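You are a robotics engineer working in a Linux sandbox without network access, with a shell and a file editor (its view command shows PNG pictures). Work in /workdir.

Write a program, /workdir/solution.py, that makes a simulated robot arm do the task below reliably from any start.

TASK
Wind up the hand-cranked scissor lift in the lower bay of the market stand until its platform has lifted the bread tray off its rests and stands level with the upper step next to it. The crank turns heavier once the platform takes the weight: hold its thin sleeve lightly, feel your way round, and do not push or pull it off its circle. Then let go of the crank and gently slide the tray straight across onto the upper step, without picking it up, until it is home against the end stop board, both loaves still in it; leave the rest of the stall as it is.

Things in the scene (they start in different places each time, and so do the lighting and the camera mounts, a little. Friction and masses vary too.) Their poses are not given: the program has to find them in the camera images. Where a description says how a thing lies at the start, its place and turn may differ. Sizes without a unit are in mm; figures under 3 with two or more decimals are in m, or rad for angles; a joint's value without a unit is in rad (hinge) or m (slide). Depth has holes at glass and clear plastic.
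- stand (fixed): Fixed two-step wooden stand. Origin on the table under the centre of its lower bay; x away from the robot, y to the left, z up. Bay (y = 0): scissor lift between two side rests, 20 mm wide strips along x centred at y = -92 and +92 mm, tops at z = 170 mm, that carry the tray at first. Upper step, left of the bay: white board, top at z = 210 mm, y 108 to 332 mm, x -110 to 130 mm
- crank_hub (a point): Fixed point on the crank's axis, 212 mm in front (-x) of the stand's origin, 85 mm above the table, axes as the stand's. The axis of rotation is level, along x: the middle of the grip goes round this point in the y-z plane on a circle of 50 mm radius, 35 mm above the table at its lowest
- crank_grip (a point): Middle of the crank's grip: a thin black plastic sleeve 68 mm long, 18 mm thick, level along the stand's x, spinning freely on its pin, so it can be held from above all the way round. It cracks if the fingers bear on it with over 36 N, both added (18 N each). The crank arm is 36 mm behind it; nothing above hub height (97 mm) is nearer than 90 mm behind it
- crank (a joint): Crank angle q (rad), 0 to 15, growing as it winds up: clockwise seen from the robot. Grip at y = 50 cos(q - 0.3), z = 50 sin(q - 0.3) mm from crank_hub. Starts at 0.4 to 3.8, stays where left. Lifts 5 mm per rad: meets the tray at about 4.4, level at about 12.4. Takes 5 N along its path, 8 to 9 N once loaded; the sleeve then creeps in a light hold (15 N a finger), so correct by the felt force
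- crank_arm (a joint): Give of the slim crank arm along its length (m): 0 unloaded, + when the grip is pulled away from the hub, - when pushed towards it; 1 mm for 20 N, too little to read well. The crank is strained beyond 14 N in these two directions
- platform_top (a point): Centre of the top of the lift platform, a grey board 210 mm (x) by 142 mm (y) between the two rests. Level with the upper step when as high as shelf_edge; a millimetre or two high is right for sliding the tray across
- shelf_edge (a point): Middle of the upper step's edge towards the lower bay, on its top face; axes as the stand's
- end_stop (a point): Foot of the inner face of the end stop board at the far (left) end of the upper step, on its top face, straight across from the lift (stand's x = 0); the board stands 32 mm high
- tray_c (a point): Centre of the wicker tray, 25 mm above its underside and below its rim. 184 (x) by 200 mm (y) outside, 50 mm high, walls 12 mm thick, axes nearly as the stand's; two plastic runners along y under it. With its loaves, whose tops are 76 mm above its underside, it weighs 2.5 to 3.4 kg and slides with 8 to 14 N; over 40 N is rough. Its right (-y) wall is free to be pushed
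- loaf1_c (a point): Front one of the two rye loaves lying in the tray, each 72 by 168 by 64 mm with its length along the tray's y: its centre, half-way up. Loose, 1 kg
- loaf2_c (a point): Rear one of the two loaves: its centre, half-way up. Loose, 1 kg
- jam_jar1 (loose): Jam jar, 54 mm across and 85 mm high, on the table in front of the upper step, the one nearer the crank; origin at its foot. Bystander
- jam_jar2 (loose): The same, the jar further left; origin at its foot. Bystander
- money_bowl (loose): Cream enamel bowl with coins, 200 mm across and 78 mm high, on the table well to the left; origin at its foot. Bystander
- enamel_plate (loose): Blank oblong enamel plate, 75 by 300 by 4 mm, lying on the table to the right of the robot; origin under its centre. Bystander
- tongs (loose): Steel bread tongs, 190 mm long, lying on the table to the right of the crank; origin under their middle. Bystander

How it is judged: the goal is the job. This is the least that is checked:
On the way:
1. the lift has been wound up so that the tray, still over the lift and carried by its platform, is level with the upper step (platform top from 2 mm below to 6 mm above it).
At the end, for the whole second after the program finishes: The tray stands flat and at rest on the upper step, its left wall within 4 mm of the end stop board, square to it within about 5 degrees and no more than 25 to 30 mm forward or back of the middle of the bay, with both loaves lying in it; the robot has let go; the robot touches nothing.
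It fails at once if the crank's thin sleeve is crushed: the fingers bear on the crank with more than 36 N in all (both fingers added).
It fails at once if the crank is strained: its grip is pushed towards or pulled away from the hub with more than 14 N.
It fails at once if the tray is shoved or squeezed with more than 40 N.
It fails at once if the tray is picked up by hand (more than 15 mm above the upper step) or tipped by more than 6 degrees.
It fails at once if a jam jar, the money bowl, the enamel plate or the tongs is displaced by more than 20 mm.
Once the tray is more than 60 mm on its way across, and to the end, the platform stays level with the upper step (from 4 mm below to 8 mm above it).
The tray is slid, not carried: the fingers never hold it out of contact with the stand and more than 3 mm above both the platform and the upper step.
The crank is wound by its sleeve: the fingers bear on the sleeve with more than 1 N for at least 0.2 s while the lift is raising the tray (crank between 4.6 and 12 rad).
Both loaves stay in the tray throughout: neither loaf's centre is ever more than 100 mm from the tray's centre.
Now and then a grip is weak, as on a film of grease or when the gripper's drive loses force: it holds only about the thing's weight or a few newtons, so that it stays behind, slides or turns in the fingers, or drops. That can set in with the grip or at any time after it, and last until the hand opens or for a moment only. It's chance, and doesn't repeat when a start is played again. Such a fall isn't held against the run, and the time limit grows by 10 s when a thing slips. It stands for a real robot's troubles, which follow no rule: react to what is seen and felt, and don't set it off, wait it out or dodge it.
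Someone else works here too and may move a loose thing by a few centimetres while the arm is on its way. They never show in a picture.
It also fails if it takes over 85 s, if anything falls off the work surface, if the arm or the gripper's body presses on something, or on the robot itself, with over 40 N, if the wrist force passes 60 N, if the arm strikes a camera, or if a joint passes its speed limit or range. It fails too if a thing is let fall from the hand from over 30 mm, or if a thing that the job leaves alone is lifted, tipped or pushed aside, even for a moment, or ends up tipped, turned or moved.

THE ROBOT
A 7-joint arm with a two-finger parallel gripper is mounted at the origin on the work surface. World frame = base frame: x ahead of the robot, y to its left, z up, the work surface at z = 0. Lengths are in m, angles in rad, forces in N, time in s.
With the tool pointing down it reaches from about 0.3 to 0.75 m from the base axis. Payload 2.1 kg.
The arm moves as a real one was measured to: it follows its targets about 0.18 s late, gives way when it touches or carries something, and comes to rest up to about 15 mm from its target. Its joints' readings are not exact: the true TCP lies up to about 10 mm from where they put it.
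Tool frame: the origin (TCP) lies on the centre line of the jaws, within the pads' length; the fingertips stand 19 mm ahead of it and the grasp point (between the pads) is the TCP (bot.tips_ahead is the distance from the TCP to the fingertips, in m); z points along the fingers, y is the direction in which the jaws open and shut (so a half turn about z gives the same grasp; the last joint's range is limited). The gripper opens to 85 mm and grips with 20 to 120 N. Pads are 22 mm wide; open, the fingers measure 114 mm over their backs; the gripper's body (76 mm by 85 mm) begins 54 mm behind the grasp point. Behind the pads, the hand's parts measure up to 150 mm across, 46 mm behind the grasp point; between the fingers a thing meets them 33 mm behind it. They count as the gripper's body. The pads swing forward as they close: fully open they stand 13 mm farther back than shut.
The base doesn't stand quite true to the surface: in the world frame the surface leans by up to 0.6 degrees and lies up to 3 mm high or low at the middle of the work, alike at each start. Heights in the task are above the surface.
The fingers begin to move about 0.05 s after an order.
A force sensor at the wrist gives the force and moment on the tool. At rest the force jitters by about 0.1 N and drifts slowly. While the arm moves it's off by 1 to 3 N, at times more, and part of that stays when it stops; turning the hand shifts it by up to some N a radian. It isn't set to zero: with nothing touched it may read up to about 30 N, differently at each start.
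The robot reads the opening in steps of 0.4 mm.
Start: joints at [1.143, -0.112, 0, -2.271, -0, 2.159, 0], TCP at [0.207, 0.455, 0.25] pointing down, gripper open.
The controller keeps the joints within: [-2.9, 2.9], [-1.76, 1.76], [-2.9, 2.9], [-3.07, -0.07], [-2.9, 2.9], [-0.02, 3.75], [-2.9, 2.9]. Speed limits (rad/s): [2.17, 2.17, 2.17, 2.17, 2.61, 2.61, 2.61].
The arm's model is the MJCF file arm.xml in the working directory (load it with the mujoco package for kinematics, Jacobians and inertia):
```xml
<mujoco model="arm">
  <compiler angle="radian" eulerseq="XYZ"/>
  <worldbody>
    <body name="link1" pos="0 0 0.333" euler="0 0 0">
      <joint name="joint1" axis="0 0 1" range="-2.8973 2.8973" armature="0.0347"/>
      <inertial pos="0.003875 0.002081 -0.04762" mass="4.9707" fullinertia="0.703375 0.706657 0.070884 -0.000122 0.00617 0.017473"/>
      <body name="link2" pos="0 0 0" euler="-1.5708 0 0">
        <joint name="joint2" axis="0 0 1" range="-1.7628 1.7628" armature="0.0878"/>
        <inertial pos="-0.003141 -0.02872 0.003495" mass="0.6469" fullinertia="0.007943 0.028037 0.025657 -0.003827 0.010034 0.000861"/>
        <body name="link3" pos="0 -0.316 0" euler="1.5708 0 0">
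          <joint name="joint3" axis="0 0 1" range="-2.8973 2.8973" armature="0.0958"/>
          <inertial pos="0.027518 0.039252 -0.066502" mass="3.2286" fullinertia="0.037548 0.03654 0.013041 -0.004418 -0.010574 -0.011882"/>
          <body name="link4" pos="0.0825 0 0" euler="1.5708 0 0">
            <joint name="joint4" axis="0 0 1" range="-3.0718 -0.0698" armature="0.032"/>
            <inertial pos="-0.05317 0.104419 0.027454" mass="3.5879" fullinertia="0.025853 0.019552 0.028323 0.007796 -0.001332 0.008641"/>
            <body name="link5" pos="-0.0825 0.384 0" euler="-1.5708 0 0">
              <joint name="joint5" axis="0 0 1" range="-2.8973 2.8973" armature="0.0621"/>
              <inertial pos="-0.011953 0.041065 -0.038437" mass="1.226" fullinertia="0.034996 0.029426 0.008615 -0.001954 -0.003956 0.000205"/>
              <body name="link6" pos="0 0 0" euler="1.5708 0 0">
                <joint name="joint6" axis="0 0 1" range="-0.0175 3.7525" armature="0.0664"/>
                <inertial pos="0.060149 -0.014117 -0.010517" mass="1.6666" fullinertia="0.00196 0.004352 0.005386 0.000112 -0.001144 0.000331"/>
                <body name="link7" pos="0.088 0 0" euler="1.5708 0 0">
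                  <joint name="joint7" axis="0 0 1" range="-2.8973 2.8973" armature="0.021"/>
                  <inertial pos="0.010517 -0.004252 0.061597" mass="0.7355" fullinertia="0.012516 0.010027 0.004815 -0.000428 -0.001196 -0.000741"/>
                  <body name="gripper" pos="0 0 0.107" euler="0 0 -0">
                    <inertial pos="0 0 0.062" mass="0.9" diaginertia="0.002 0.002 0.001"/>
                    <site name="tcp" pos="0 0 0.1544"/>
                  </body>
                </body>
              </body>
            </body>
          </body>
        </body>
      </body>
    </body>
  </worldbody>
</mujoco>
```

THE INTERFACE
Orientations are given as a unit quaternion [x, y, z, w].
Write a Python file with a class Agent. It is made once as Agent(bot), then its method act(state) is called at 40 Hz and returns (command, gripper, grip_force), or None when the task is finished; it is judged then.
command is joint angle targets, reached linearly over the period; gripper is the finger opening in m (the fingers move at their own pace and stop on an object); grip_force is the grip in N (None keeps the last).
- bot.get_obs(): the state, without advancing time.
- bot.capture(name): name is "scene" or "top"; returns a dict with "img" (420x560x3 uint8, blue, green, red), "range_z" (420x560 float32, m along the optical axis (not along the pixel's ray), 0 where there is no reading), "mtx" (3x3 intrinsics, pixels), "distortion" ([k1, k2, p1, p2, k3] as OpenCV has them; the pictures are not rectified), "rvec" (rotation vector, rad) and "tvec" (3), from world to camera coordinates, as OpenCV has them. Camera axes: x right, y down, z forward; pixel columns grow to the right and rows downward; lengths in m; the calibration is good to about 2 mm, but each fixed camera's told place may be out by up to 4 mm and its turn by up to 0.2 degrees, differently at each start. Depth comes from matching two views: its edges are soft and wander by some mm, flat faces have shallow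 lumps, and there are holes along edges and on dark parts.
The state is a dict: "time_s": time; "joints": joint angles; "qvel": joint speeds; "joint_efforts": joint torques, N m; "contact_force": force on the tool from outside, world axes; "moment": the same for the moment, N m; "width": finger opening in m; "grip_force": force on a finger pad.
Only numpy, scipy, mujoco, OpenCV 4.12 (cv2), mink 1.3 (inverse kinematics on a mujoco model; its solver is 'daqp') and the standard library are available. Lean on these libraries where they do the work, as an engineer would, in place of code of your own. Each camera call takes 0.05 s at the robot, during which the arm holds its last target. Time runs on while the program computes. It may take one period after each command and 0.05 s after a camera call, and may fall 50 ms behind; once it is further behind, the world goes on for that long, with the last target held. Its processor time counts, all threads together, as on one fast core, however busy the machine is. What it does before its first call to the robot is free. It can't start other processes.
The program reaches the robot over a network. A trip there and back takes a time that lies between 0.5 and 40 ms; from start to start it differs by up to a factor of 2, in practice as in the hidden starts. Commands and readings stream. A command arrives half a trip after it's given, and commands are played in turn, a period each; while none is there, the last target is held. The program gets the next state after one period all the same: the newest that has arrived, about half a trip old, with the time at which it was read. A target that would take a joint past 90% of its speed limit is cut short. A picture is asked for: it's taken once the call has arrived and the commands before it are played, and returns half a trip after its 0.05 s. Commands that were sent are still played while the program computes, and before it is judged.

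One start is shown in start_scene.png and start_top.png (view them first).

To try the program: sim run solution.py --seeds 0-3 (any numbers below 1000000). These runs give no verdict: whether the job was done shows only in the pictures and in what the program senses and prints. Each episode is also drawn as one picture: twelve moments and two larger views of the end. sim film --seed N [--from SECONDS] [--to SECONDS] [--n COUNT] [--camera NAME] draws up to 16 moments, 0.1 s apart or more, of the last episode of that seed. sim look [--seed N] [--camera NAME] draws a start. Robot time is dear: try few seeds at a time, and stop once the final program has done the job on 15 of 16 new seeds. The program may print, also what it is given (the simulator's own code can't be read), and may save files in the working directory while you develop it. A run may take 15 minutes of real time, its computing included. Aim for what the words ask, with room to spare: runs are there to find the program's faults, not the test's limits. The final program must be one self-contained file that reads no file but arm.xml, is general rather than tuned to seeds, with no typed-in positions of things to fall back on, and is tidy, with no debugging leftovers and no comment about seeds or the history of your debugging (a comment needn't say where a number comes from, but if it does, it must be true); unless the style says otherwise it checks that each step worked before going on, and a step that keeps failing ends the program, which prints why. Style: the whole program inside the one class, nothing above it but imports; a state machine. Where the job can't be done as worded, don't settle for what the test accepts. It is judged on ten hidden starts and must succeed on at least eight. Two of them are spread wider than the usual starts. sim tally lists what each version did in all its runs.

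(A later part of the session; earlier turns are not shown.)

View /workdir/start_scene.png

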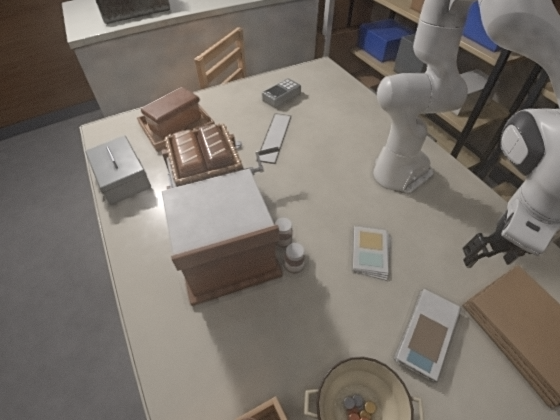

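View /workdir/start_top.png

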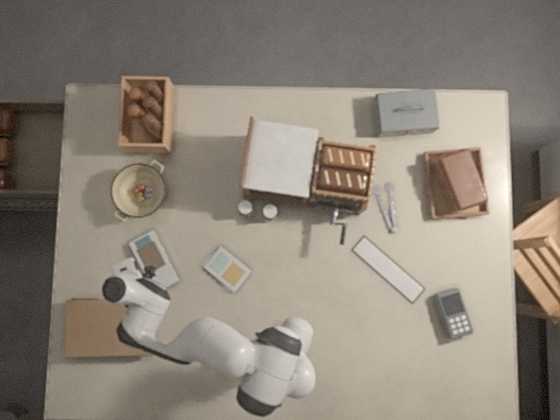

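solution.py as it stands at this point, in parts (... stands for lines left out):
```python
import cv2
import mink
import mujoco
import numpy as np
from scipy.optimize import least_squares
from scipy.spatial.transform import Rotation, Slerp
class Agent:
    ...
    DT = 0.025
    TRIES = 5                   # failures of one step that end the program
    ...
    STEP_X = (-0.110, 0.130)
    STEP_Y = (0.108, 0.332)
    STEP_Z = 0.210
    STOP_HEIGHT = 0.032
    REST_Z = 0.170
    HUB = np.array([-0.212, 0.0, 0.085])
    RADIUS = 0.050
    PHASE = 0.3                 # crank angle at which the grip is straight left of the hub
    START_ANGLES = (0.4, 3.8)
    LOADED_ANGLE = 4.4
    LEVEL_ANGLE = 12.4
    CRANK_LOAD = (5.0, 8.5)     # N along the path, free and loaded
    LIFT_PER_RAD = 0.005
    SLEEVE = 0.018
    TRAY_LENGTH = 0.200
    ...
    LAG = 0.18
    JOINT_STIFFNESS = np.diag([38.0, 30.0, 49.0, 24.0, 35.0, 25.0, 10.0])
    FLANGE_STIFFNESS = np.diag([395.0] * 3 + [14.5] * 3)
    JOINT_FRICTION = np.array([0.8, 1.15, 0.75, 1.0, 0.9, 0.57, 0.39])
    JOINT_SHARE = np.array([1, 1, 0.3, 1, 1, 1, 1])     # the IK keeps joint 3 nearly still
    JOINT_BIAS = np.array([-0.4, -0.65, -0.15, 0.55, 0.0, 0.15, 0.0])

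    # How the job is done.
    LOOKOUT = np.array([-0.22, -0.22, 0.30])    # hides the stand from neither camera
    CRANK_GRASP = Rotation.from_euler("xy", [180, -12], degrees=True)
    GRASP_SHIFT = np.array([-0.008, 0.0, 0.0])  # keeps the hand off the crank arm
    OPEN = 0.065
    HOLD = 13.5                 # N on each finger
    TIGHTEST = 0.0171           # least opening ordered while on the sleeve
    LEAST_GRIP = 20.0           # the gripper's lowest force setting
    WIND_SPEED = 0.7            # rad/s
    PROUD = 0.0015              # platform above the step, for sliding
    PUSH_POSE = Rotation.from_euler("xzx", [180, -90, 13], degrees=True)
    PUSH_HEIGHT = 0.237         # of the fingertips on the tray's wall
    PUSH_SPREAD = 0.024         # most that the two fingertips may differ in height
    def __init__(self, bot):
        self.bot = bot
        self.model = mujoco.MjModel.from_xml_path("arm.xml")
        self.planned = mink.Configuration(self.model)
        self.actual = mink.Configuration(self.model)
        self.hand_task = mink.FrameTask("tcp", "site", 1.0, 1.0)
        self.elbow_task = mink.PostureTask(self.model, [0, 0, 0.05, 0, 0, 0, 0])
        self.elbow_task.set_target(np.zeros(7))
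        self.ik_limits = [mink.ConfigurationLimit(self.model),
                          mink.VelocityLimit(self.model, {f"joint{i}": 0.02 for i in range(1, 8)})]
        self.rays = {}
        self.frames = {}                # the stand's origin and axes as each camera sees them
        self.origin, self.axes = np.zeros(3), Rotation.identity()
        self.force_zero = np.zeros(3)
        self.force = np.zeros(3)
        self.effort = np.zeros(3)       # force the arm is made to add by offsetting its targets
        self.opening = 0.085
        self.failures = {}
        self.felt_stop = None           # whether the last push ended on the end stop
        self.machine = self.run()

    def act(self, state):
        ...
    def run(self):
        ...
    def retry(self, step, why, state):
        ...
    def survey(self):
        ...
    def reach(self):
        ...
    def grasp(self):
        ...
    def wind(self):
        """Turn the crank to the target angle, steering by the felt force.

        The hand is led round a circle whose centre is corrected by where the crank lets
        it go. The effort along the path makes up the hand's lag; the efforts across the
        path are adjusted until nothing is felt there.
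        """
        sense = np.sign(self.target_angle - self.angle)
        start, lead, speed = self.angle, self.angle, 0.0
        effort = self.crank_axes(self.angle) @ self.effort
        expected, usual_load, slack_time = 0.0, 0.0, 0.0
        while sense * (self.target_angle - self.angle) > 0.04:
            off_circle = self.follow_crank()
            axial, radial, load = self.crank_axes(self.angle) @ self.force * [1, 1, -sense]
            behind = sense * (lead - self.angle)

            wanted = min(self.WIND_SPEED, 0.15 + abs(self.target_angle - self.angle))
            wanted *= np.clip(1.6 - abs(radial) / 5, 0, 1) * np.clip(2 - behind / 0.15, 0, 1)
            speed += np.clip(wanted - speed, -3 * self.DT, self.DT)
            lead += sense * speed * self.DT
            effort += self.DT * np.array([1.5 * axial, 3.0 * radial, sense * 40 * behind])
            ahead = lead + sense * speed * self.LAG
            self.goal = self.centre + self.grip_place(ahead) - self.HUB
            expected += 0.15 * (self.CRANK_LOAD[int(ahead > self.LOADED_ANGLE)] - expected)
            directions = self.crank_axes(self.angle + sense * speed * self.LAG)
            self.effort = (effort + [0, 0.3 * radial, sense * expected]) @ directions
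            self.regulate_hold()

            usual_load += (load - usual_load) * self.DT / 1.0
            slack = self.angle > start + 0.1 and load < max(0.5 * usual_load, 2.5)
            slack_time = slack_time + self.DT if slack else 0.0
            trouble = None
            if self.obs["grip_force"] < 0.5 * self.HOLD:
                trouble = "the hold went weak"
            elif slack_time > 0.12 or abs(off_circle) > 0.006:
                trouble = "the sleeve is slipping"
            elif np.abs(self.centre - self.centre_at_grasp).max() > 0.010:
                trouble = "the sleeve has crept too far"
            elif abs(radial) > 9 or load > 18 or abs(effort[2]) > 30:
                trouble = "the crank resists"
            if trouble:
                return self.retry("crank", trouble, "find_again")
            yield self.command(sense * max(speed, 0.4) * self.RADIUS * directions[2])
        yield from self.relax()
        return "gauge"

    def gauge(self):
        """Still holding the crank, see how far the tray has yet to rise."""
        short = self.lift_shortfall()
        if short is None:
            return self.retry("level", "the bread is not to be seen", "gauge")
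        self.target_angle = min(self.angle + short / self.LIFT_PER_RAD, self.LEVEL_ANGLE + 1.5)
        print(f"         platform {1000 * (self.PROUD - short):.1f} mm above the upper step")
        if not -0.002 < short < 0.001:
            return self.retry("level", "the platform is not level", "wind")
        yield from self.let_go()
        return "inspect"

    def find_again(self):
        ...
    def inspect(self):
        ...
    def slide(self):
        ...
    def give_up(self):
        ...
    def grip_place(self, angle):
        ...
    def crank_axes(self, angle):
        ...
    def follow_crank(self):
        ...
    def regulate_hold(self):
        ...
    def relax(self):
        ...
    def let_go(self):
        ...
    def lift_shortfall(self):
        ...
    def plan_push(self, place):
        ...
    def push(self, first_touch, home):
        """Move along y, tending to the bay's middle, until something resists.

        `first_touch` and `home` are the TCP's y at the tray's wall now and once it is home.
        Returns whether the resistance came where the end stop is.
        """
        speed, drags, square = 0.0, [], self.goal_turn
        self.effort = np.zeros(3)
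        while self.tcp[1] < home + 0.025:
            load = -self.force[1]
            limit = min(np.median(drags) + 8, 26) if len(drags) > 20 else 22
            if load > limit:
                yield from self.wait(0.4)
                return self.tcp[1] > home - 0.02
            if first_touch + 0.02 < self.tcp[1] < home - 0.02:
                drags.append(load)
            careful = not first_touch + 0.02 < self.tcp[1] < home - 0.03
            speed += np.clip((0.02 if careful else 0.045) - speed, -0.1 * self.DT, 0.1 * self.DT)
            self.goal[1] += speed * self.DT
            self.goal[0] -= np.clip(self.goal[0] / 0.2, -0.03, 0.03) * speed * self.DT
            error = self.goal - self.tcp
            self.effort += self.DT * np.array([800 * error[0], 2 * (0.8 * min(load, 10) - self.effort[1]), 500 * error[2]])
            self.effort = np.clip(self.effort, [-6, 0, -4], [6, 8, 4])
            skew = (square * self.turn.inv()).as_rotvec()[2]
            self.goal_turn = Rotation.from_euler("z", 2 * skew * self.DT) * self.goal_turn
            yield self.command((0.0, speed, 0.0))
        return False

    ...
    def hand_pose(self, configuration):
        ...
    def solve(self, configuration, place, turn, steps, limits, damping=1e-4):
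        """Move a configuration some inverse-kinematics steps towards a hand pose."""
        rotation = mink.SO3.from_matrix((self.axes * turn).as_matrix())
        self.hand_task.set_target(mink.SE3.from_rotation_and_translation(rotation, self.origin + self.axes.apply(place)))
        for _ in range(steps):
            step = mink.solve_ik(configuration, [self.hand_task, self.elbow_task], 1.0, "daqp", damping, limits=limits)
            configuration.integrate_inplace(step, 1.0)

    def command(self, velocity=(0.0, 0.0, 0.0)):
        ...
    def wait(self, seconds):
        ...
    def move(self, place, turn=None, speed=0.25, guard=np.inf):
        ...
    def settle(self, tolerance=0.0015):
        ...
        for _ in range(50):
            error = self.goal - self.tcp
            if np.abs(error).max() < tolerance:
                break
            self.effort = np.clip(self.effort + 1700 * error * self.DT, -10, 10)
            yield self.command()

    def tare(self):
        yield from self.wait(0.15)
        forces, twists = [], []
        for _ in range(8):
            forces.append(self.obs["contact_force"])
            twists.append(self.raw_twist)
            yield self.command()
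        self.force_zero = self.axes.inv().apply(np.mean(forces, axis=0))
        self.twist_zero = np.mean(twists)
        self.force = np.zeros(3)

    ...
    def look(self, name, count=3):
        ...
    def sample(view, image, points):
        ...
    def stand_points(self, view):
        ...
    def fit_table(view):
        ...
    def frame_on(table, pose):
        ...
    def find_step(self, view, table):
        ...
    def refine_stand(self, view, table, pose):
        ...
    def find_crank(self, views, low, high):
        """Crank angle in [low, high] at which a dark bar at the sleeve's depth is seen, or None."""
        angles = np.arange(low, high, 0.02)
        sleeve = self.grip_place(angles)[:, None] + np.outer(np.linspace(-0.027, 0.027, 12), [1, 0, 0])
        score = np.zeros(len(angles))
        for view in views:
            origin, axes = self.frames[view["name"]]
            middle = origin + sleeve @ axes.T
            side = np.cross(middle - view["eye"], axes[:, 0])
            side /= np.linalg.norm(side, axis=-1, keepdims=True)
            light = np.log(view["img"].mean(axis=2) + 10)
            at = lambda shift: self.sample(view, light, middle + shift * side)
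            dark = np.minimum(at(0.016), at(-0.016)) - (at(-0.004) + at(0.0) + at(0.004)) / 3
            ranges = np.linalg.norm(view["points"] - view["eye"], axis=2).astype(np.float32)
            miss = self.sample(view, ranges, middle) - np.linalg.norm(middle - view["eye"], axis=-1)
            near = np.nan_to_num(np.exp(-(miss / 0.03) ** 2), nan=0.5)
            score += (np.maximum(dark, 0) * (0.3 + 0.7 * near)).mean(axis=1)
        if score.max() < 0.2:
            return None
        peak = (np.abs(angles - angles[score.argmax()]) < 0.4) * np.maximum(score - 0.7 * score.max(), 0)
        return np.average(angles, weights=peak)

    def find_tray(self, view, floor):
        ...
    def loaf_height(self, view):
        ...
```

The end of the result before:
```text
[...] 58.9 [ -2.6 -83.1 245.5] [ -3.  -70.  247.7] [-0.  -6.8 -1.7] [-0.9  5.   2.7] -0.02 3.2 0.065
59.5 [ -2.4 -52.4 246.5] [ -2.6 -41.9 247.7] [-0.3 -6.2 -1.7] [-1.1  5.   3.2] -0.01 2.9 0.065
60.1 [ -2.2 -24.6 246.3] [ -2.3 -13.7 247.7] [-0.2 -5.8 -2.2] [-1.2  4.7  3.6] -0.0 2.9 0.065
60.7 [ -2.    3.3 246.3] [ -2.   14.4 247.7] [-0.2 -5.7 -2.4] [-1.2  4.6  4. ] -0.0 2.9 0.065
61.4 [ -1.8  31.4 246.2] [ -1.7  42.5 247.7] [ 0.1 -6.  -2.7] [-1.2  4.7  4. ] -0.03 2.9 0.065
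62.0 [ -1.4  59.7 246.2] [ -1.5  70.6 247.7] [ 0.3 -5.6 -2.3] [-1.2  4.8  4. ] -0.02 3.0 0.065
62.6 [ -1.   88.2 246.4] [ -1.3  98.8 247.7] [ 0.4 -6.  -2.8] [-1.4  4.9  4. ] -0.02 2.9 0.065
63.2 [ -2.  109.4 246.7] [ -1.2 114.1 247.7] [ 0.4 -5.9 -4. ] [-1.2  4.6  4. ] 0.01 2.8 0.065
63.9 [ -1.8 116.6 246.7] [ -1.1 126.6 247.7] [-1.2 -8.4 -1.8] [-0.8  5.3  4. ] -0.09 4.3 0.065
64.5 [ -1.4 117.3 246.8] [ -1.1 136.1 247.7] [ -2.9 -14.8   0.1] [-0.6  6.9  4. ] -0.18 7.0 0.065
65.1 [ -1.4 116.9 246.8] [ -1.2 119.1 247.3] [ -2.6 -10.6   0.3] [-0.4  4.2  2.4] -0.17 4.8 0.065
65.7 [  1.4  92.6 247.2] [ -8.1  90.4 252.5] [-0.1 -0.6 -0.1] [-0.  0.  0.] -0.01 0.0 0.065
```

```bash
cd /workdir; python - <<'E'
s=open('solution.py').read()
def R(a,b):
    global s
    assert s.count(a)==1,a
    s=s.replace(a,b)
R('TIGHTEST = 0.0171 ','TIGHTEST = 0.01717')
R('''            usual_load += (load''','''            self.crank_peaks = np.maximum(self.crank_peaks, [abs(radial), self.obs["grip_force"]])
            usual_load += (load''')
R('''        self.failures = {}
''','''        self.crank_peaks = np.zeros(2)  # greatest force along the crank's arm, and on a finger
        self.failures = {}
''')
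R('''mm above the upper step")''','''mm above the upper step; the crank bore "
              f"at most {self.crank_peaks[0]:.1f} N along its arm and {self.crank_peaks[1]:.1f} N a finger")''')
R('''            at = lambda shift: self.sample(view, light, middle + shift * side)
            dark = np.minimum(at(0.016), at(-0.016)) - (at(-0.004) + at(0.0) + at(0.004)) / 3
''','''            across = [self.sample(view, light, middle + shift * side) for shift in (-0.016, -0.004, 0, 0.004, 0.016)]
            dark = np.minimum(across[0], across[-1]) - np.mean(across[1:-1], axis=0)
''')
R('''            self.effort += self.DT * np.array([800 * error[0], 2 * (0.8 * min(load, 10) - self.effort[1]), 500 * error[2]])
''','''            unmet_drag = 0.8 * min(load, 10) - self.effort[1]
            self.effort += self.DT * np.array([800 * error[0], 2 * unmet_drag, 500 * error[2]])
''')
R('''        self.hand_task.set_target(mink.SE3.from_rotation_and_translation(rotation, self.origin + self.axes.apply(place)))
''','''        position = self.origin + self.axes.apply(place)
        self.hand_task.set_target(mink.SE3.from_rotation_and_translation(rotation, position))
''')
R('''    def tare(self):
''','''    def tare(self):
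        """Zero the wrist sensor; the hand must be touching nothing."""
''')
open('solution.py','w').write(s)
E
sed -n 1,400p solution.py
```

```text
import cv2
import mink
import mujoco
import numpy as np
from scipy.optimize import least_squares
from scipy.spatial.transform import Rotation, Slerp


class Agent:
    """Winds the scissor lift level with the upper step, then slides the tray home.

    A state machine: each state is a generator that yields one command per control
    period and returns the name of the next state. Positions and forces are in the
    stand's frame unless said otherwise.
    """

    DT = 0.025
    TRIES = 5                   # failures of one step that end the program

    # The stall, in the stand's frame.
    STEP_X = (-0.110, 0.130)
    STEP_Y = (0.108, 0.332)
    STEP_Z = 0.210
    STOP_HEIGHT = 0.032
    REST_Z = 0.170
    HUB = np.array([-0.212, 0.0, 0.085])
    RADIUS = 0.050
    PHASE = 0.3                 # crank angle at which the grip is straight left of the hub
    START_ANGLES = (0.4, 3.8)
    LOADED_ANGLE = 4.4
    LEVEL_ANGLE = 12.4
    CRANK_LOAD = (5.0, 8.5)     # N along the path, free and loaded
    LIFT_PER_RAD = 0.005
    SLEEVE = 0.018
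    TRAY_LENGTH = 0.200

    # The arm's measured lag, stiffness (per joint, and at the flange) and joint friction.
    LAG = 0.18
    JOINT_STIFFNESS = np.diag([38.0, 30.0, 49.0, 24.0, 35.0, 25.0, 10.0])
    FLANGE_STIFFNESS = np.diag([395.0] * 3 + [14.5] * 3)
    JOINT_FRICTION = np.array([0.8, 1.15, 0.75, 1.0, 0.9, 0.57, 0.39])
    JOINT_SHARE = np.array([1, 1, 0.3, 1, 1, 1, 1])     # the IK keeps joint 3 nearly still
    JOINT_BIAS = np.array([-0.4, -0.65, -0.15, 0.55, 0.0, 0.15, 0.0])

    # How the job is done.
    LOOKOUT = np.array([-0.22, -0.22, 0.30])    # hides the stand from neither camera
    CRANK_GRASP = Rotation.from_euler("xy", [180, -12], degrees=True)
    GRASP_SHIFT = np.array([-0.008, 0.0, 0.0])  # keeps the hand off the crank arm
    OPEN = 0.065
    HOLD = 13.5                 # N on each finger
    TIGHTEST = 0.01717          # least opening ordered while on the sleeve
    LEAST_GRIP = 20.0           # the gripper's lowest force setting
    WIND_SPEED = 0.7            # rad/s
    PROUD = 0.0015              # platform above the step, for sliding
    PUSH_POSE = Rotation.from_euler("xzx", [180, -90, 13], degrees=True)
    PUSH_HEIGHT = 0.237         # of the fingertips on the tray's wall
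    PUSH_SPREAD = 0.024         # most that the two fingertips may differ in height

    def __init__(self, bot):
        self.bot = bot
        self.model = mujoco.MjModel.from_xml_path("arm.xml")
        self.planned = mink.Configuration(self.model)
        self.actual = mink.Configuration(self.model)
        self.hand_task = mink.FrameTask("tcp", "site", 1.0, 1.0)
        self.elbow_task = mink.PostureTask(self.model, [0, 0, 0.05, 0, 0, 0, 0])
        self.elbow_task.set_target(np.zeros(7))
        self.ik_limits = [mink.ConfigurationLimit(self.model),
                          mink.VelocityLimit(self.model, {f"joint{i}": 0.02 for i in range(1, 8)})]
        self.rays = {}
        self.frames = {}                # the stand's origin and axes as each camera sees them
        self.origin, self.axes = np.zeros(3), Rotation.identity()
        self.force_zero = np.zeros(3)
        self.force = np.zeros(3)
        self.effort = np.zeros(3)       # force the arm is made to add by offsetting its targets
        self.opening = 0.085
        self.crank_peaks = np.zeros(2)  # greatest force along the crank's arm, and on a finger
        self.failures = {}
        self.felt_stop = None           # whether the last push ended on the end stop
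        self.machine = self.run()

    def act(self, state):
        self.obs = state
        self.actual.update(state["joints"])
        self.tcp, self.turn = self.hand_pose(self.actual)
        self.raw_twist = state["moment"] @ (self.axes * self.turn).apply([0, 0, 1])
        felt = self.axes.inv().apply(state["contact_force"]) - self.force_zero
        self.force += 0.5 * (felt - self.force)
        return next(self.machine, None)

    def run(self):
        self.planned.update(self.obs["joints"])
        self.goal, self.goal_turn = self.hand_pose(self.planned)
        state = "survey"
        while state != "done":
            print(f"{self.obs['time_s']:5.1f} s  {state}")
            state = yield from getattr(self, state)()

    def retry(self, step, why, state):
        """Count a failure of a step: go on to `state`, or give up if it keeps failing."""
        self.failures[step] = self.failures.get(step, 0) + 1
        print(f"         {step}: {why}")
        if self.failures[step] < self.TRIES:
            return state
        print(f"Giving up: '{step}' failed {self.TRIES} times, last because {why}.")
        return "give_up"

    # ---------------------------------------------------------------- states

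    def survey(self):
        """Find the stand, the crank's angle and the loaves' height."""
        yield self.command()
        views = [self.look("top", 4), self.look("scene")]
        tables = [self.fit_table(view) for view in views]
        rough = self.find_step(views[0], tables[0])
        if rough is None:
            return self.retry("survey", "the upper step is not to be seen", "survey")
        poses = [self.refine_stand(view, table, rough) for view, table in zip(views, tables)]
        for view, table, pose in zip(views, tables, poses):
            self.frames[view["name"]] = self.frame_on(table, pose)
        self.angle = self.find_crank(views, self.START_ANGLES[0] - 0.4, self.START_ANGLES[1] + 0.4)
        self.loaves_at_rest = self.loaf_height(views[1])
        if self.angle is None or self.loaves_at_rest is None:
            return self.retry("survey", "the crank or the bread is not to be seen", "survey")
        trust = [0.35, 0.65]    # the scene camera is much the nearer
        self.origin, axes = self.frame_on(np.dot(trust, tables), np.dot(trust, poses))
        self.axes = Rotation.from_matrix(axes)
        self.goal, self.goal_turn = self.hand_pose(self.planned)
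        self.target_angle = self.LEVEL_ANGLE + self.PROUD / self.LIFT_PER_RAD
        return "reach"

    def reach(self):
        """Bring the open fingers down on either side of the sleeve."""
        sleeve = self.grip_place(self.angle) + self.GRASP_SHIFT
        self.opening = self.OPEN
        yield from self.move(np.array([sleeve[0] - 0.01, sleeve[1], 0.22]), self.CRANK_GRASP)
        yield from self.move(sleeve + [0, 0, 0.05], speed=0.15)
        yield from self.wait(0.2)
        yield from self.tare()
        if not (yield from self.move(sleeve, speed=0.06, guard=6.0)):
            return self.retry("crank", "the fingers met something on the way down", "find_again")
        yield from self.settle()
        return "grasp"

    def grasp(self):
        """Close slowly, giving way sideways, until the sleeve is held lightly."""
        yield from self.tare()
        firm = shut = 0
        for _ in range(240):
            if self.opening > self.SLEEVE + 0.0005:
                rate = 0.04 if self.opening > 0.036 else 0.016
                self.opening -= rate / (1 + (self.force[1] / 3) ** 2) * self.DT
            else:
                self.regulate_hold()
            self.goal[1] += 0.004 * self.force[1] * self.DT
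            firm = firm + 1 if self.obs["grip_force"] > 0.75 * self.HOLD else 0
            shut += self.opening <= self.TIGHTEST
            if firm > 8:
                self.centre = self.tcp - (self.grip_place(self.angle) - self.HUB)
                self.centre_at_grasp = self.centre.copy()
                self.effort += 800 * (self.goal - self.tcp)
                return "wind"
            if shut > 20:
                break
            yield self.command()
        return self.retry("crank", "the fingers got no hold of the sleeve", "find_again")

    def wind(self):
        """Turn the crank to the target angle, steering by the felt force.

        The hand is led round a circle whose centre is corrected by where the crank lets
        it go. The effort along the path makes up the hand's lag; the efforts across the
        path are adjusted until nothing is felt there.
        """
        sense = np.sign(self.target_angle - self.angle)
        start, lead, speed = self.angle, self.angle, 0.0
        effort = self.crank_axes(self.angle) @ self.effort
        expected, usual_load, slack_time = 0.0, 0.0, 0.0
        while sense * (self.target_angle - self.angle) > 0.04:
            off_circle = self.follow_crank()
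            axial, radial, load = self.crank_axes(self.angle) @ self.force * [1, 1, -sense]
            behind = sense * (lead - self.angle)

            wanted = min(self.WIND_SPEED, 0.15 + abs(self.target_angle - self.angle))
            wanted *= np.clip(1.6 - abs(radial) / 5, 0, 1) * np.clip(2 - behind / 0.15, 0, 1)
            speed += np.clip(wanted - speed, -3 * self.DT, self.DT)
            lead += sense * speed * self.DT
            effort += self.DT * np.array([1.5 * axial, 3.0 * radial, sense * 40 * behind])
            ahead = lead + sense * speed * self.LAG
            self.goal = self.centre + self.grip_place(ahead) - self.HUB
            expected += 0.15 * (self.CRANK_LOAD[int(ahead > self.LOADED_ANGLE)] - expected)
            directions = self.crank_axes(self.angle + sense * speed * self.LAG)
            self.effort = (effort + [0, 0.3 * radial, sense * expected]) @ directions
            self.regulate_hold()

            self.crank_peaks = np.maximum(self.crank_peaks, [abs(radial), self.obs["grip_force"]])
            usual_load += (load - usual_load) * self.DT / 1.0
            slack = self.angle > start + 0.1 and load < max(0.5 * usual_load, 2.5)
            slack_time = slack_time + self.DT if slack else 0.0
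            trouble = None
            if self.obs["grip_force"] < 0.5 * self.HOLD:
                trouble = "the hold went weak"
            elif slack_time > 0.12 or abs(off_circle) > 0.006:
                trouble = "the sleeve is slipping"
            elif np.abs(self.centre - self.centre_at_grasp).max() > 0.010:
                trouble = "the sleeve has crept too far"
            elif abs(radial) > 9 or load > 18 or abs(effort[2]) > 30:
                trouble = "the crank resists"
            if trouble:
                return self.retry("crank", trouble, "find_again")
            yield self.command(sense * max(speed, 0.4) * self.RADIUS * directions[2])
        yield from self.relax()
        return "gauge"

    def gauge(self):
        """Still holding the crank, see how far the tray has yet to rise."""
        short = self.lift_shortfall()
        if short is None:
            return self.retry("level", "the bread is not to be seen", "gauge")
        self.target_angle = min(self.angle + short / self.LIFT_PER_RAD, self.LEVEL_ANGLE + 1.5)
        print(f"         platform {1000 * (self.PROUD - short):.1f} mm above the upper step; the crank bore "
              f"at most {self.crank_peaks[0]:.1f} N along its arm and {self.crank_peaks[1]:.1f} N a finger")
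        if not -0.002 < short < 0.001:
            return self.retry("level", "the platform is not level", "wind")
        yield from self.let_go()
        return "inspect"

    def find_again(self):
        """After a lost hold: let go, stand aside and see where the crank was left."""
        yield from self.let_go()
        angle = self.find_crank([self.look("top"), self.look("scene")], self.angle - 1.5, self.angle + 1.5)
        if angle is None:
            return self.retry("crank", "the sleeve is not to be seen", "find_again")
        self.angle = angle
        return "reach"

    def inspect(self):
        """From the lookout, see where the tray is and what is left to do."""
        yield self.command()
        self.tray = self.find_tray(self.look("top", 4), self.STEP_Z)
        if self.tray is None:
            return self.retry("tray", "the tray is not to be seen", "inspect")
        gap = self.STEP_Y[1] - self.TRAY_LENGTH / 2 - self.tray[1]
        print(f"         tray {1000 * gap:.0f} mm from the end stop, {1000 * self.tray[0]:.0f} mm off the middle, "
              f"turned {np.degrees(self.tray[2]):.1f} degrees")
        if self.felt_stop and gap < 0.008 and abs(self.tray[2]) < 0.08:
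            if abs(self.tray[0]) > 0.025:
                print("Giving up: the tray is at the end stop, but too far off the middle.")
                return "give_up"
            print("The tray is home.")
            return "done"
        if self.tray[1] < 0.02:
            short = self.lift_shortfall()
            if short is not None and not -0.003 < short < 0.002:
                self.target_angle = self.angle + short / self.LIFT_PER_RAD
                return self.retry("level", "the platform is not level", "find_again")
        if self.felt_stop is None:
            return "slide"
        return self.retry("tray", "the push did not get it home", "slide")

    def slide(self):
        """Push the tray's right wall with both fingertips, apart, until the end stop is felt."""
        wall = np.array([self.tray[0], self.tray[1] - self.TRAY_LENGTH / 2, self.PUSH_HEIGHT])
        standoff = np.array([0, 0.025, 0])
        plan = self.plan_push(wall - standoff)
        if plan is None:
            print("Giving up: the tray's right wall is out of reach.")
            return "give_up"
        turn, self.opening, tips = plan
        start = wall - standoff - tips
        yield from self.move(start + [-0.07, -0.02, 0.05], turn)
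        yield from self.wait(0.2)
        yield from self.tare()
        self.felt_stop = False
        if (yield from self.move(start, speed=0.1, guard=8.0)):
            yield from self.settle(0.003)
            yield from self.tare()
            self.felt_stop = yield from self.push(wall[1] - tips[1], self.STEP_Y[1] - self.TRAY_LENGTH - tips[1])
        yield from self.move(self.tcp - standoff, speed=0.05)
        yield from self.move(self.goal + [-0.07, -0.02, 0.06], speed=0.15)
        yield from self.move(self.LOOKOUT)
        yield from self.wait(0.3)
        return "inspect"

    def give_up(self):
        """Leave nothing held or pressed."""
        self.opening = self.OPEN
        self.goal, self.effort = self.tcp.copy(), np.zeros(3)
        yield from self.wait(0.6)
        return "done"

    # ---------------------------------------------------------------- crank and tray

    def grip_place(self, angle):
        angle = np.asarray(angle) - self.PHASE
        return self.HUB + self.RADIUS * np.stack([0 * angle, np.cos(angle), np.sin(angle)], axis=-1)

    def crank_axes(self, angle):
        """Rows: along the crank's axis, outward along its arm, onward along the grip's path."""
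        return Rotation.from_euler("x", self.PHASE - angle).as_matrix()

    def follow_crank(self):
        """Update the crank's angle and its centre, as the hand finds them.

        Returns how far the hand is outside the circle.
        """
        _, outward, onward = self.crank_axes(self.angle)
        arm = self.tcp - self.centre
        self.angle += np.arctan2(arm @ onward, arm @ outward)
        off_circle = np.hypot(*arm[1:]) - self.RADIUS
        self.centre += 1.4 * self.DT * off_circle * outward
        return off_circle

    def regulate_hold(self):
        """The gripper's least force would crack the sleeve, so the opening sets the squeeze.

        It never closes past TIGHTEST, so a drive that regains its force cannot crush.
        The hand also turns with the sleeve, since pads held askew would pinch it.
        """
        excess = self.obs["grip_force"] - self.HOLD
        change = (4e-4 if excess > 0 else 1.5e-4) * excess * self.DT
        self.opening = max(self.opening + change, self.TIGHTEST)
        twist = self.raw_twist - self.twist_zero
        self.goal_turn = self.goal_turn * Rotation.from_rotvec([0, 0, 0.1 * twist * self.DT])

    def relax(self):
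        """Stop driving the crank and let the forces on it die away."""
        self.goal = self.tcp.copy()
        for _ in range(14):
            self.follow_crank()
            self.effort *= 0.7
            self.regulate_hold()
            yield self.command()

    def let_go(self):
        """Open the fingers, lift them clear of the crank and go to the lookout."""
        self.opening = self.OPEN
        self.goal, self.effort = self.tcp.copy(), np.zeros(3)
        yield from self.wait(0.5)
        if self.goal[2] < 0.2:
            yield from self.move(np.array([self.goal[0] - 0.01, self.goal[1], 0.22]), speed=0.15)
        yield from self.move(self.LOOKOUT)
        yield from self.wait(0.3)

    def lift_shortfall(self):
        """How much higher the tray should be for sliding across, or None if it is not seen."""
        height = self.loaf_height(self.look("scene"))
        if height is None:
            return None
        return self.STEP_Z + self.PROUD - self.REST_Z - (height - self.loaves_at_rest)

    def plan_push(self, place):
        """The most upright hand that gets its fingertips to `place` with the elbow still bent.

        Returns its turn, its opening and the way from the TCP to the fingertips' leading
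        edges, or None. A leaning hand opens less, so that both fingertips meet the wall.
        """
        trial = mink.Configuration(self.model)
        for lean in np.radians([0, 8, 16, 22, 28, 34, 40]):
            turn = Rotation.from_euler("y", -lean) * self.PUSH_POSE
            opening = min(self.OPEN, self.PUSH_SPREAD / max(np.sin(lean), 0.1) - 0.008)
            ahead = self.bot.tips_ahead - 0.013 * (opening / 0.085) ** 2
            tips = turn.apply([0, 0, ahead]) + [0, 0.011, 0]
            trial.update(self.planned.q)
            self.solve(trial, place - tips, turn, 25, self.ik_limits[:1], damping=0.02)
            if np.linalg.norm(self.hand_pose(trial)[0] + tips - place) < 0.002 and trial.q[3] < -0.95:
                return turn, opening, tips
        return None

    def push(self, first_touch, home):
        """Move along y, tending to the bay's middle, until something resists.

        `first_touch` and `home` are the TCP's y at the tray's wall now and once it is home.
        Returns whether the resistance came where the end stop is.
        """
        speed, drags, square = 0.0, [], self.goal_turn
        self.effort = np.zeros(3)
        while self.tcp[1] < home + 0.025:
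            load = -self.force[1]
            limit = min(np.median(drags) + 8, 26) if len(drags) > 20 else 22
            if load > limit:
                yield from self.wait(0.4)
                return self.tcp[1] > home - 0.02
            if first_touch + 0.02 < self.tcp[1] < home - 0.02:
                drags.append(load)
            careful = not first_touch + 0.02 < self.tcp[1] < home - 0.03
            speed += np.clip((0.02 if careful else 0.045) - speed, -0.1 * self.DT, 0.1 * self.DT)
            self.goal[1] += speed * self.DT
            self.goal[0] -= np.clip(self.goal[0] / 0.2, -0.03, 0.03) * speed * self.DT
            error = self.goal - self.tcp
            unmet_drag = 0.8 * min(load, 10) - self.effort[1]
            self.effort += self.DT * np.array([800 * error[0], 2 * unmet_drag, 500 * error[2]])
            self.effort = np.clip(self.effort, [-6, 0, -4], [6, 8, 4])
            skew = (square * self.turn.inv()).as_rotvec()[2]
            self.goal_turn = Rotation.from_euler("z", 2 * skew * self.DT) * self.goal_turn
            yield self.command((0.0, speed, 0.0))
        return False

    # ---------------------------------------------------------------- motion

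    def hand_pose(self, configuration):
```

```bash
cd /workdir; sim run solution.py --seeds 100-107 | grep -v 'drawn\|printed\|s  \(survey\|reach\|grasp\|wind\|gauge\|inspect\|slide\)'
```

```text
seed 100: ran (44.89 s, 0.06 s of it while the program computed)
  peaks (forces smoothed over 0.04 s; joint_speed as a share of its limit): {'wrist_N': 14.4, 'joint_speed': 0.61}
             platform 1.0 mm above the upper step; the crank bore at most 4.4 N along its arm and 15.3 N a finger
             tray 231 mm from the end stop, 7 mm off the middle, turned 2.2 degrees
             tray -1 mm from the end stop, 4 mm off the middle, turned -0.7 degrees
    The tray is home.
seed 101: ran (46.93 s, 0.12 s of it while the program computed)
  peaks (forces smoothed over 0.04 s; joint_speed as a share of its limit): {'wrist_N': 14.28, 'joint_speed': 0.61}
             platform 1.3 mm above the upper step; the crank bore at most 3.6 N along its arm and 15.0 N a finger
             tray 229 mm from the end stop, -1 mm off the middle, turned -1.5 degrees
             tray -3 mm from the end stop, -7 mm off the middle, turned -1.1 degrees
    The tray is home.
seed 102: ran (44.91 s, 0.07 s of it while the program computed)
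  peaks (forces smoothed over 0.04 s; joint_speed as a share of its limit): {'wrist_N': 15.51, 'joint_speed': 0.59}
             platform 1.3 mm above the upper step; the crank bore at most 3.8 N along its arm and 14.8 N a finger
             tray 231 mm from the end stop, 2 mm off the middle, turned 1.4 degrees
             tray -3 mm from the end stop, -3 mm off the middle, turned 1.8 degrees
    The tray is home.
seed 103: ran (48.12 s, 0.13 s of it while the program computed)
  peaks (forces smoothed over 0.04 s; joint_speed as a share of its limit): {'wrist_N': 16.74, 'joint_speed': 0.61}
             platform 0.9 mm above the upper step; the crank bore at most 4.6 N along its arm and 15.0 N a finger
             tray 234 mm from the end stop, 2 mm off the middle, turned -2.5 degrees
             tray 0 mm from the end stop, 0 mm off the middle, turned -0.0 degrees
    The tray is home.
seed 104: ran (45.98 s, 0.07 s of it while the program computed)
  peaks (forces smoothed over 0.04 s; joint_speed as a share of its limit): {'wrist_N': 14.87, 'joint_speed': 0.59}
             platform 1.2 mm above the upper step; the crank bore at most 5.5 N along its arm and 14.4 N a finger
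             tray 230 mm from the end stop, -1 mm off the middle, turned 1.0 degrees
             tray -1 mm from the end stop, -3 mm off the middle, turned 1.1 degrees
    The tray is home.
seed 105: ran (45.96 s, 0.06 s of it while the program computed)
  peaks (forces smoothed over 0.04 s; joint_speed as a share of its limit): {'wrist_N': 14.74, 'joint_speed': 0.61}
             platform 1.3 mm above the upper step; the crank bore at most 2.9 N along its arm and 15.0 N a finger
             tray 232 mm from the end stop, 2 mm off the middle, turned 0.9 degrees
             tray -2 mm from the end stop, -1 mm off the middle, turned 0.3 degrees
    The tray is home.
seed 106: ran (49.13 s, 0.07 s of it while the program computed)
  peaks (forces smoothed over 0.04 s; joint_speed as a share of its limit): {'wrist_N': 14.87, 'joint_speed': 0.6}
             platform 1.2 mm above the upper step; the crank bore at most 3.9 N along its arm and 15.0 N a finger
             tray 233 mm from the end stop, 5 mm off the middle, turned -1.7 degrees
             tray -2 mm from the end stop, -3 mm off the middle, turned -1.5 degrees
    The tray is home.
seed 107: ran (48.38 s, 0.07 s of it while the program computed)
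  peaks (forces smoothed over 0.04 s; joint_speed as a share of its limit): {'wrist_N': 14.92, 'joint_speed': 0.61}
             platform 1.4 mm above the upper step; the crank bore at most 4.3 N along its arm and 14.8 N a finger
             tray 236 mm from the end stop, -3 mm off the middle, turned -1.1 degrees
             tray -4 mm from the end stop, 1 mm off the middle, turned -2.0 degrees
    The tray is home.
8 run
```

```bash
cd /workdir; sim run solution.py --seeds 108-115 | grep -v 'printed\|s  \(survey\|reach\|grasp\|wind\|gauge\|inspect\|slide\)'; sim tally; python - <<'E'
import cv2,glob,numpy as np
f=[sorted(glob.glob('pics/film_*_%d.png'%s))[-1] for s in range(100,116)]
t=[cv2.resize(cv2.imread(x)[675+70:675+330,100:460],None,fx=1.25,fy=1.25,interpolation=2) for x in f]
cv2.imwrite('pics/ends.png',np.vstack([np.hstack(t[i:i+4]) for i in range(0,16,4)]))
E
```

View /workdir/pics/ends.png

```text
seed 108: ran (47.98 s, 0.07 s of it while the program computed)
  peaks (forces smoothed over 0.04 s; joint_speed as a share of its limit): {'wrist_N': 14.81, 'joint_speed': 0.6}
             platform 1.1 mm above the upper step; the crank bore at most 6.2 N along its arm and 14.4 N a finger
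             tray 234 mm from the end stop, -2 mm off the middle, turned 0.1 degrees
             tray -1 mm from the end stop, -4 mm off the middle, turned 0.0 degrees
    The tray is home.
seed 109: ran (46.33 s, 0.07 s of it while the program computed)
  peaks (forces smoothed over 0.04 s; joint_speed as a share of its limit): {'wrist_N': 15.83, 'joint_speed': 0.59}
             platform 1.2 mm above the upper step; the crank bore at most 3.4 N along its arm and 15.3 N a finger
             tray 233 mm from the end stop, 2 mm off the middle, turned 0.3 degrees
             tray -2 mm from the end stop, 0 mm off the middle, turned 0.0 degrees
    The tray is home.
seed 110: ran (45.76 s, 0.07 s of it while the program computed)
  peaks (forces smoothed over 0.04 s; joint_speed as a share of its limit): {'wrist_N': 16.57, 'joint_speed': 0.6}
             platform 0.9 mm above the upper step; the crank bore at most 5.0 N along its arm and 14.5 N a finger
             tray 233 mm from the end stop, 0 mm off the middle, turned -1.5 degrees
             tray 1 mm from the end stop, -5 mm off the middle, turned 0.7 degrees
    The tray is home.
seed 111: ran (45.68 s, 0.07 s of it while the program computed)
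  peaks (forces smoothed over 0.04 s; joint_speed as a share of its limit): {'wrist_N': 15.5, 'joint_speed': 0.61}
             platform 1.2 mm above the upper step; the crank bore at most 3.9 N along its arm and 15.0 N a finger
             tray 232 mm from the end stop, 4 mm off the middle, turned -0.3 degrees
             tray -1 mm from the end stop, 2 mm off the middle, turned -0.5 degrees
    The tray is home.
seed 112: ran (58.39 s, 0.06 s of it while the program computed)
  peaks (forces smoothed over 0.04 s; joint_speed as a share of its limit): {'wrist_N': 23.42, 'joint_speed': 0.57}
             platform 1.6 mm above the upper step; the crank bore at most 7.4 N along its arm and 14.3 N a finger
             tray 229 mm from the end stop, -0 mm off the middle, turned -0.9 degrees
             tray -5 mm from the end stop, -8 mm off the middle, turned 4.9 degrees
             tray: the push did not get it home
             tray -4 mm from the end stop, -8 mm off the middle, turned 2.2 degrees
    The tray is home.
seed 113: ran (45.1 s, 0.06 s of it while the program computed)
  peaks (forces smoothed over 0.04 s; joint_speed as a share of its limit): {'wrist_N': 16.0, 'joint_speed': 0.6}
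             platform 1.4 mm above the upper step; the crank bore at most 5.0 N along its arm and 15.3 N a finger
             tray 230 mm from the end stop, 0 mm off the middle, turned -1.6 degrees
             tray -0 mm from the end stop, -3 mm off the middle, turned 0.3 degrees
    The tray is home.
seed 114: ran (46.71 s, 0.07 s of it while the program computed)
  peaks (forces smoothed over 0.04 s; joint_speed as a share of its limit): {'wrist_N': 15.1, 'joint_speed': 0.61}
             platform 1.2 mm above the upper step; the crank bore at most 4.2 N along its arm and 14.8 N a finger
             tray 233 mm from the end stop, 2 mm off the middle, turned 0.6 degrees
             tray 0 mm from the end stop, -1 mm off the middle, turned -0.7 degrees
    The tray is home.
seed 115: ran (48.17 s, 0.07 s of it while the program computed)
  peaks (forces smoothed over 0.04 s; joint_speed as a share of its limit): {'wrist_N': 14.82, 'joint_speed': 0.61}
             platform 1.0 mm above the upper step; the crank bore at most 4.9 N along its arm and 15.0 N a finger
             tray 232 mm from the end stop, -1 mm off the middle, turned -0.2 degrees
             tray -1 mm from the end stop, -6 mm off the middle, turned -0.0 degrees
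    The tray is home.
seed 108 drawn, picture: /workdir/pics/film_39_108.png
seed 109 drawn, picture: /workdir/pics/film_39_109.png
seed 110 drawn, picture: /workdir/pics/film_39_110.png
seed 111 drawn, picture: /workdir/pics/film_39_111.png
seed 112 drawn, picture: /workdir/pics/film_39_112.png
seed 113 drawn, picture: /workdir/pics/film_39_113.png
seed 114 drawn, picture: /workdir/pics/film_39_114.png
seed 115 drawn, picture: /workdir/pics/film_39_115.png
8 run
version 1, dev/cap.py: 8 runs, on seeds 0-7; peak wrist force 0 N, highest fall 0 mm, largest shift of a thing to be left alone 0 mm
version 2, dev/ident.py: 1 runs, on seeds 0; peak wrist force 1 N, highest fall 0 mm, largest shift of a thing to be left alone 0 mm
version 3, dev/w.py: 1 runs, on seeds 0; peak wrist force 2 N, highest fall 0 mm, largest shift of a thing to be left alone 0 mm
version 4, dev/w.py: 1 runs, on seeds 0; peak wrist force 16 N, highest fall 0 mm, largest shift of a thing to be left alone 0 mm
version 5, dev/w.py: 1 runs, on seeds 1; peak wrist force 16 N, highest fall 0 mm, largest shift of a thing to be left alone 0 mm
version 6, dev/w.py: 4 runs, on seeds 2-5; peak wrist force 0 N, highest fall 0 mm, largest shift of a thing to be left alone 0 mm
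version 7, dev/w.py: 4 runs, on seeds 2-5; peak wrist force 19 N, highest fall 0 mm, largest shift of a thing to be left alone 0 mm
version 8, dev/ws.py: 1 runs, on seeds 6; peak wrist force 15 N, highest fall 0 mm, largest shift of a thing to be left alone 0 mm
version 9, dev/w.py: 1 runs, on seeds 5; peak wrist force 16 N, highest fall 0 mm, largest shift of a thing to be left alone 0 mm
version 10, dev/ws.py: 1 runs, on seeds 7; peak wrist force 15 N, highest fall 0 mm, largest shift of a thing to be left alone 0 mm
version 11, solution.py as it stands: 16 runs, on seeds 100-115; peak wrist force 23 N, highest fall 0 mm, largest shift of a thing to be left alone 0 mm
```

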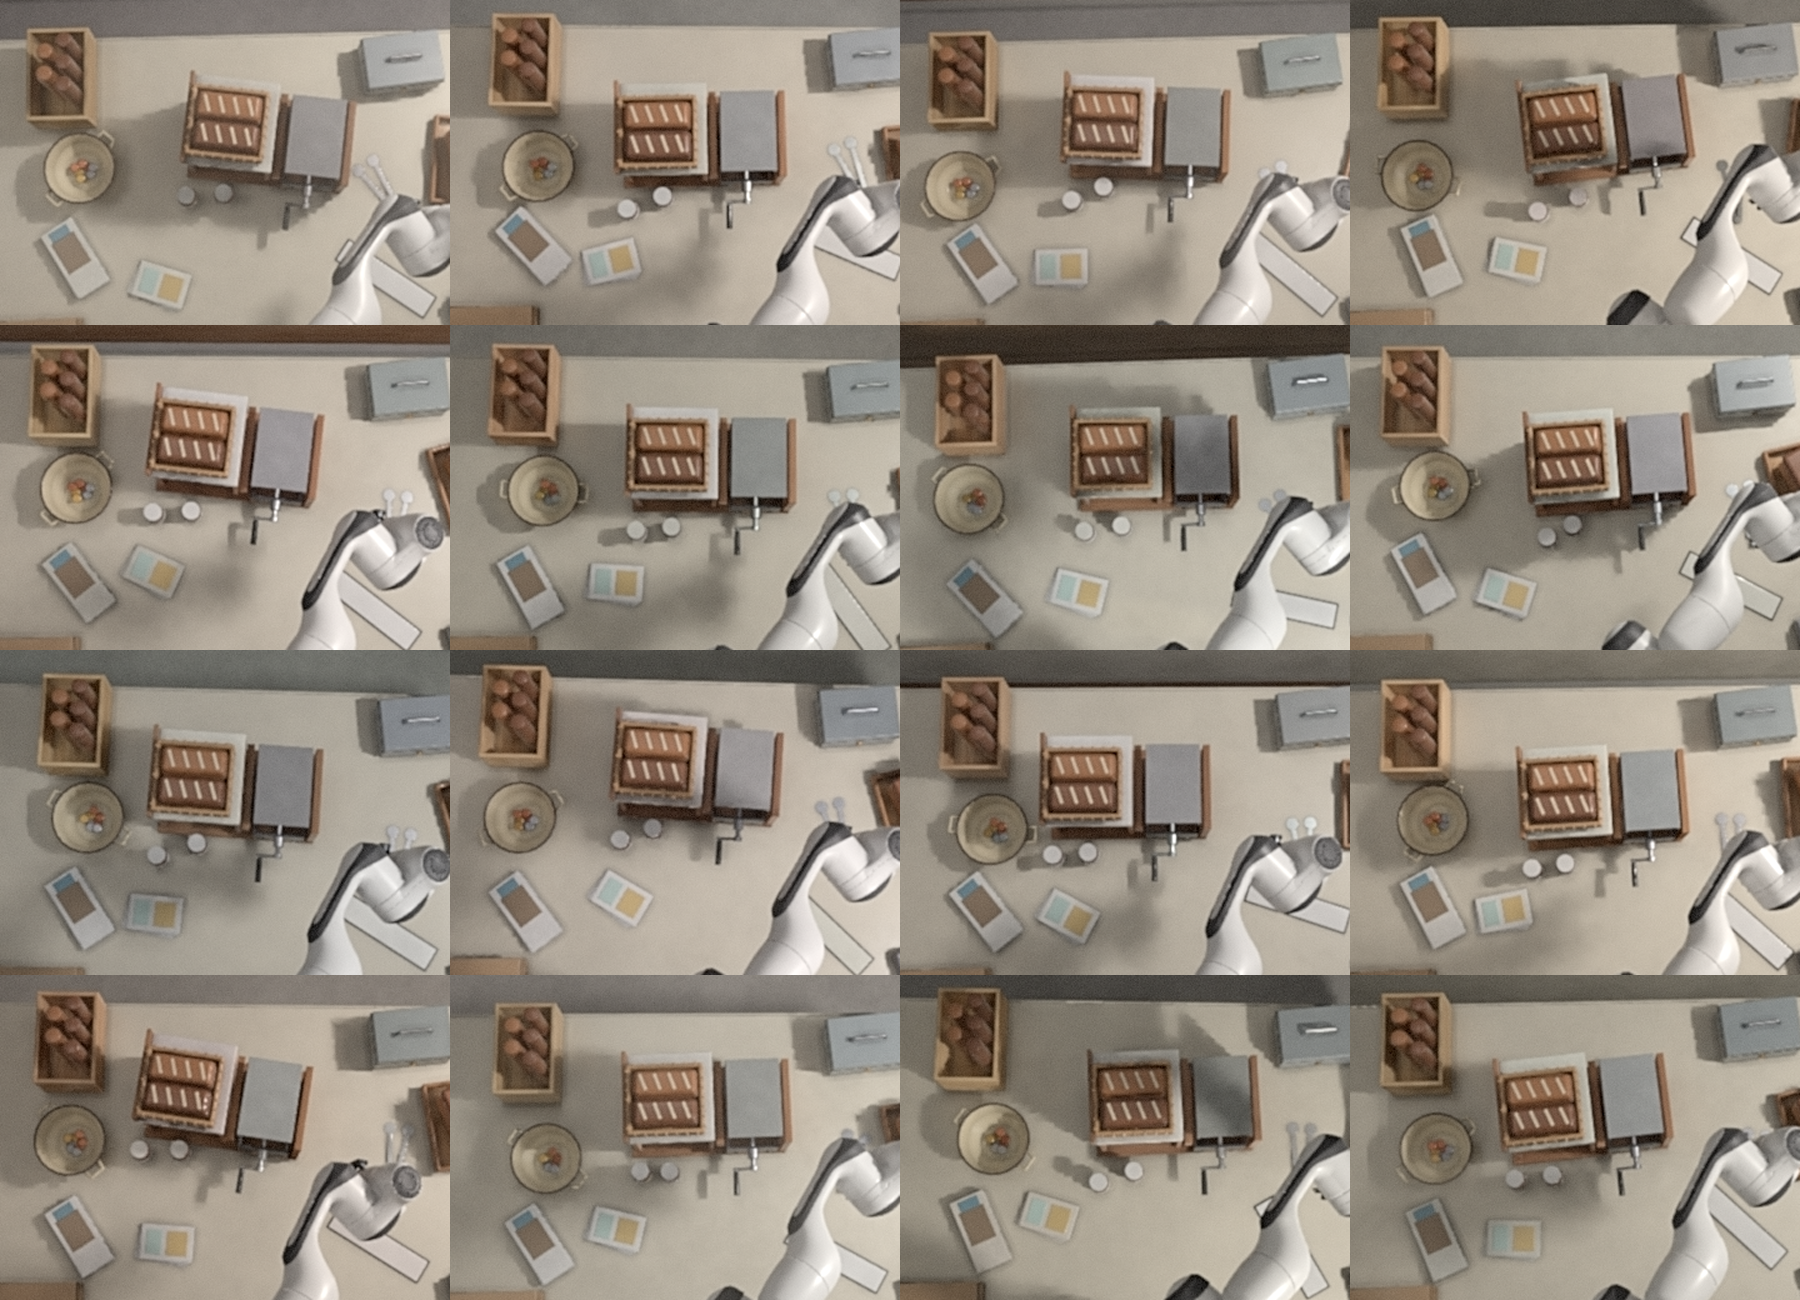

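```bash
cd /workdir; sim film --seed 112 --from 45.5 --to 58.3 --n 2 --camera top; f=$(ls -t pics/part_*_112.png | head -1); python -c "
import cv2,numpy as np
i=cv2.imread('$f'); print(i.shape); w=i.shape[1]//2; s=w/560
cv2.imwrite('pics/h.png',np.hstack([cv2.resize(i[int(90*s):int(220*s),k*w+int(175*s):k*w+int(305*s)],(780,780),interpolation=2) for k in(0,1)]))"; grep -n -i 'seed\|dbg\|pickle' solution.py
```

View /workdir/pics/h.png

```text
picture: /workdir/pics/part_1_112.png
(450, 1200, 3)
```

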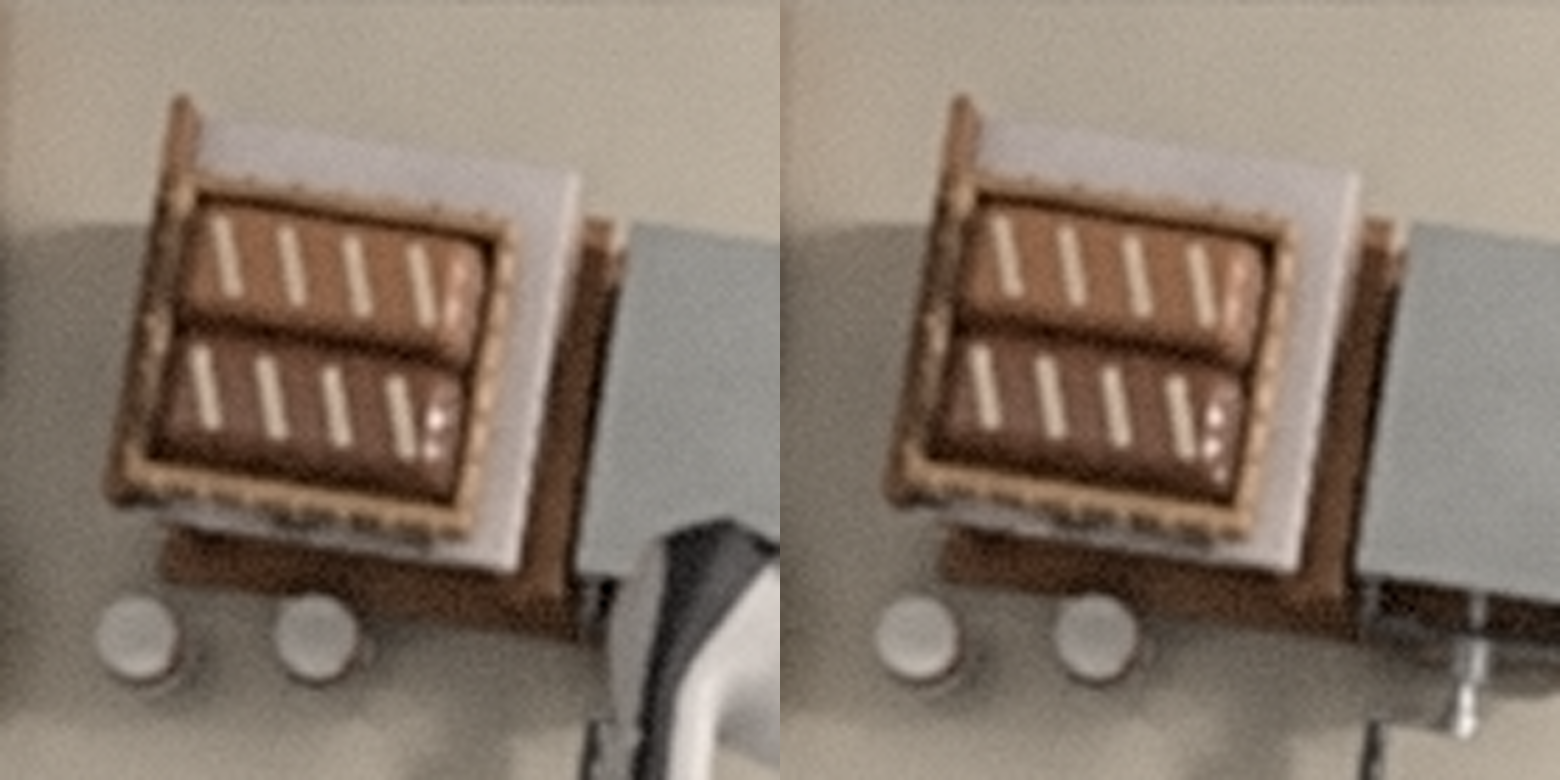

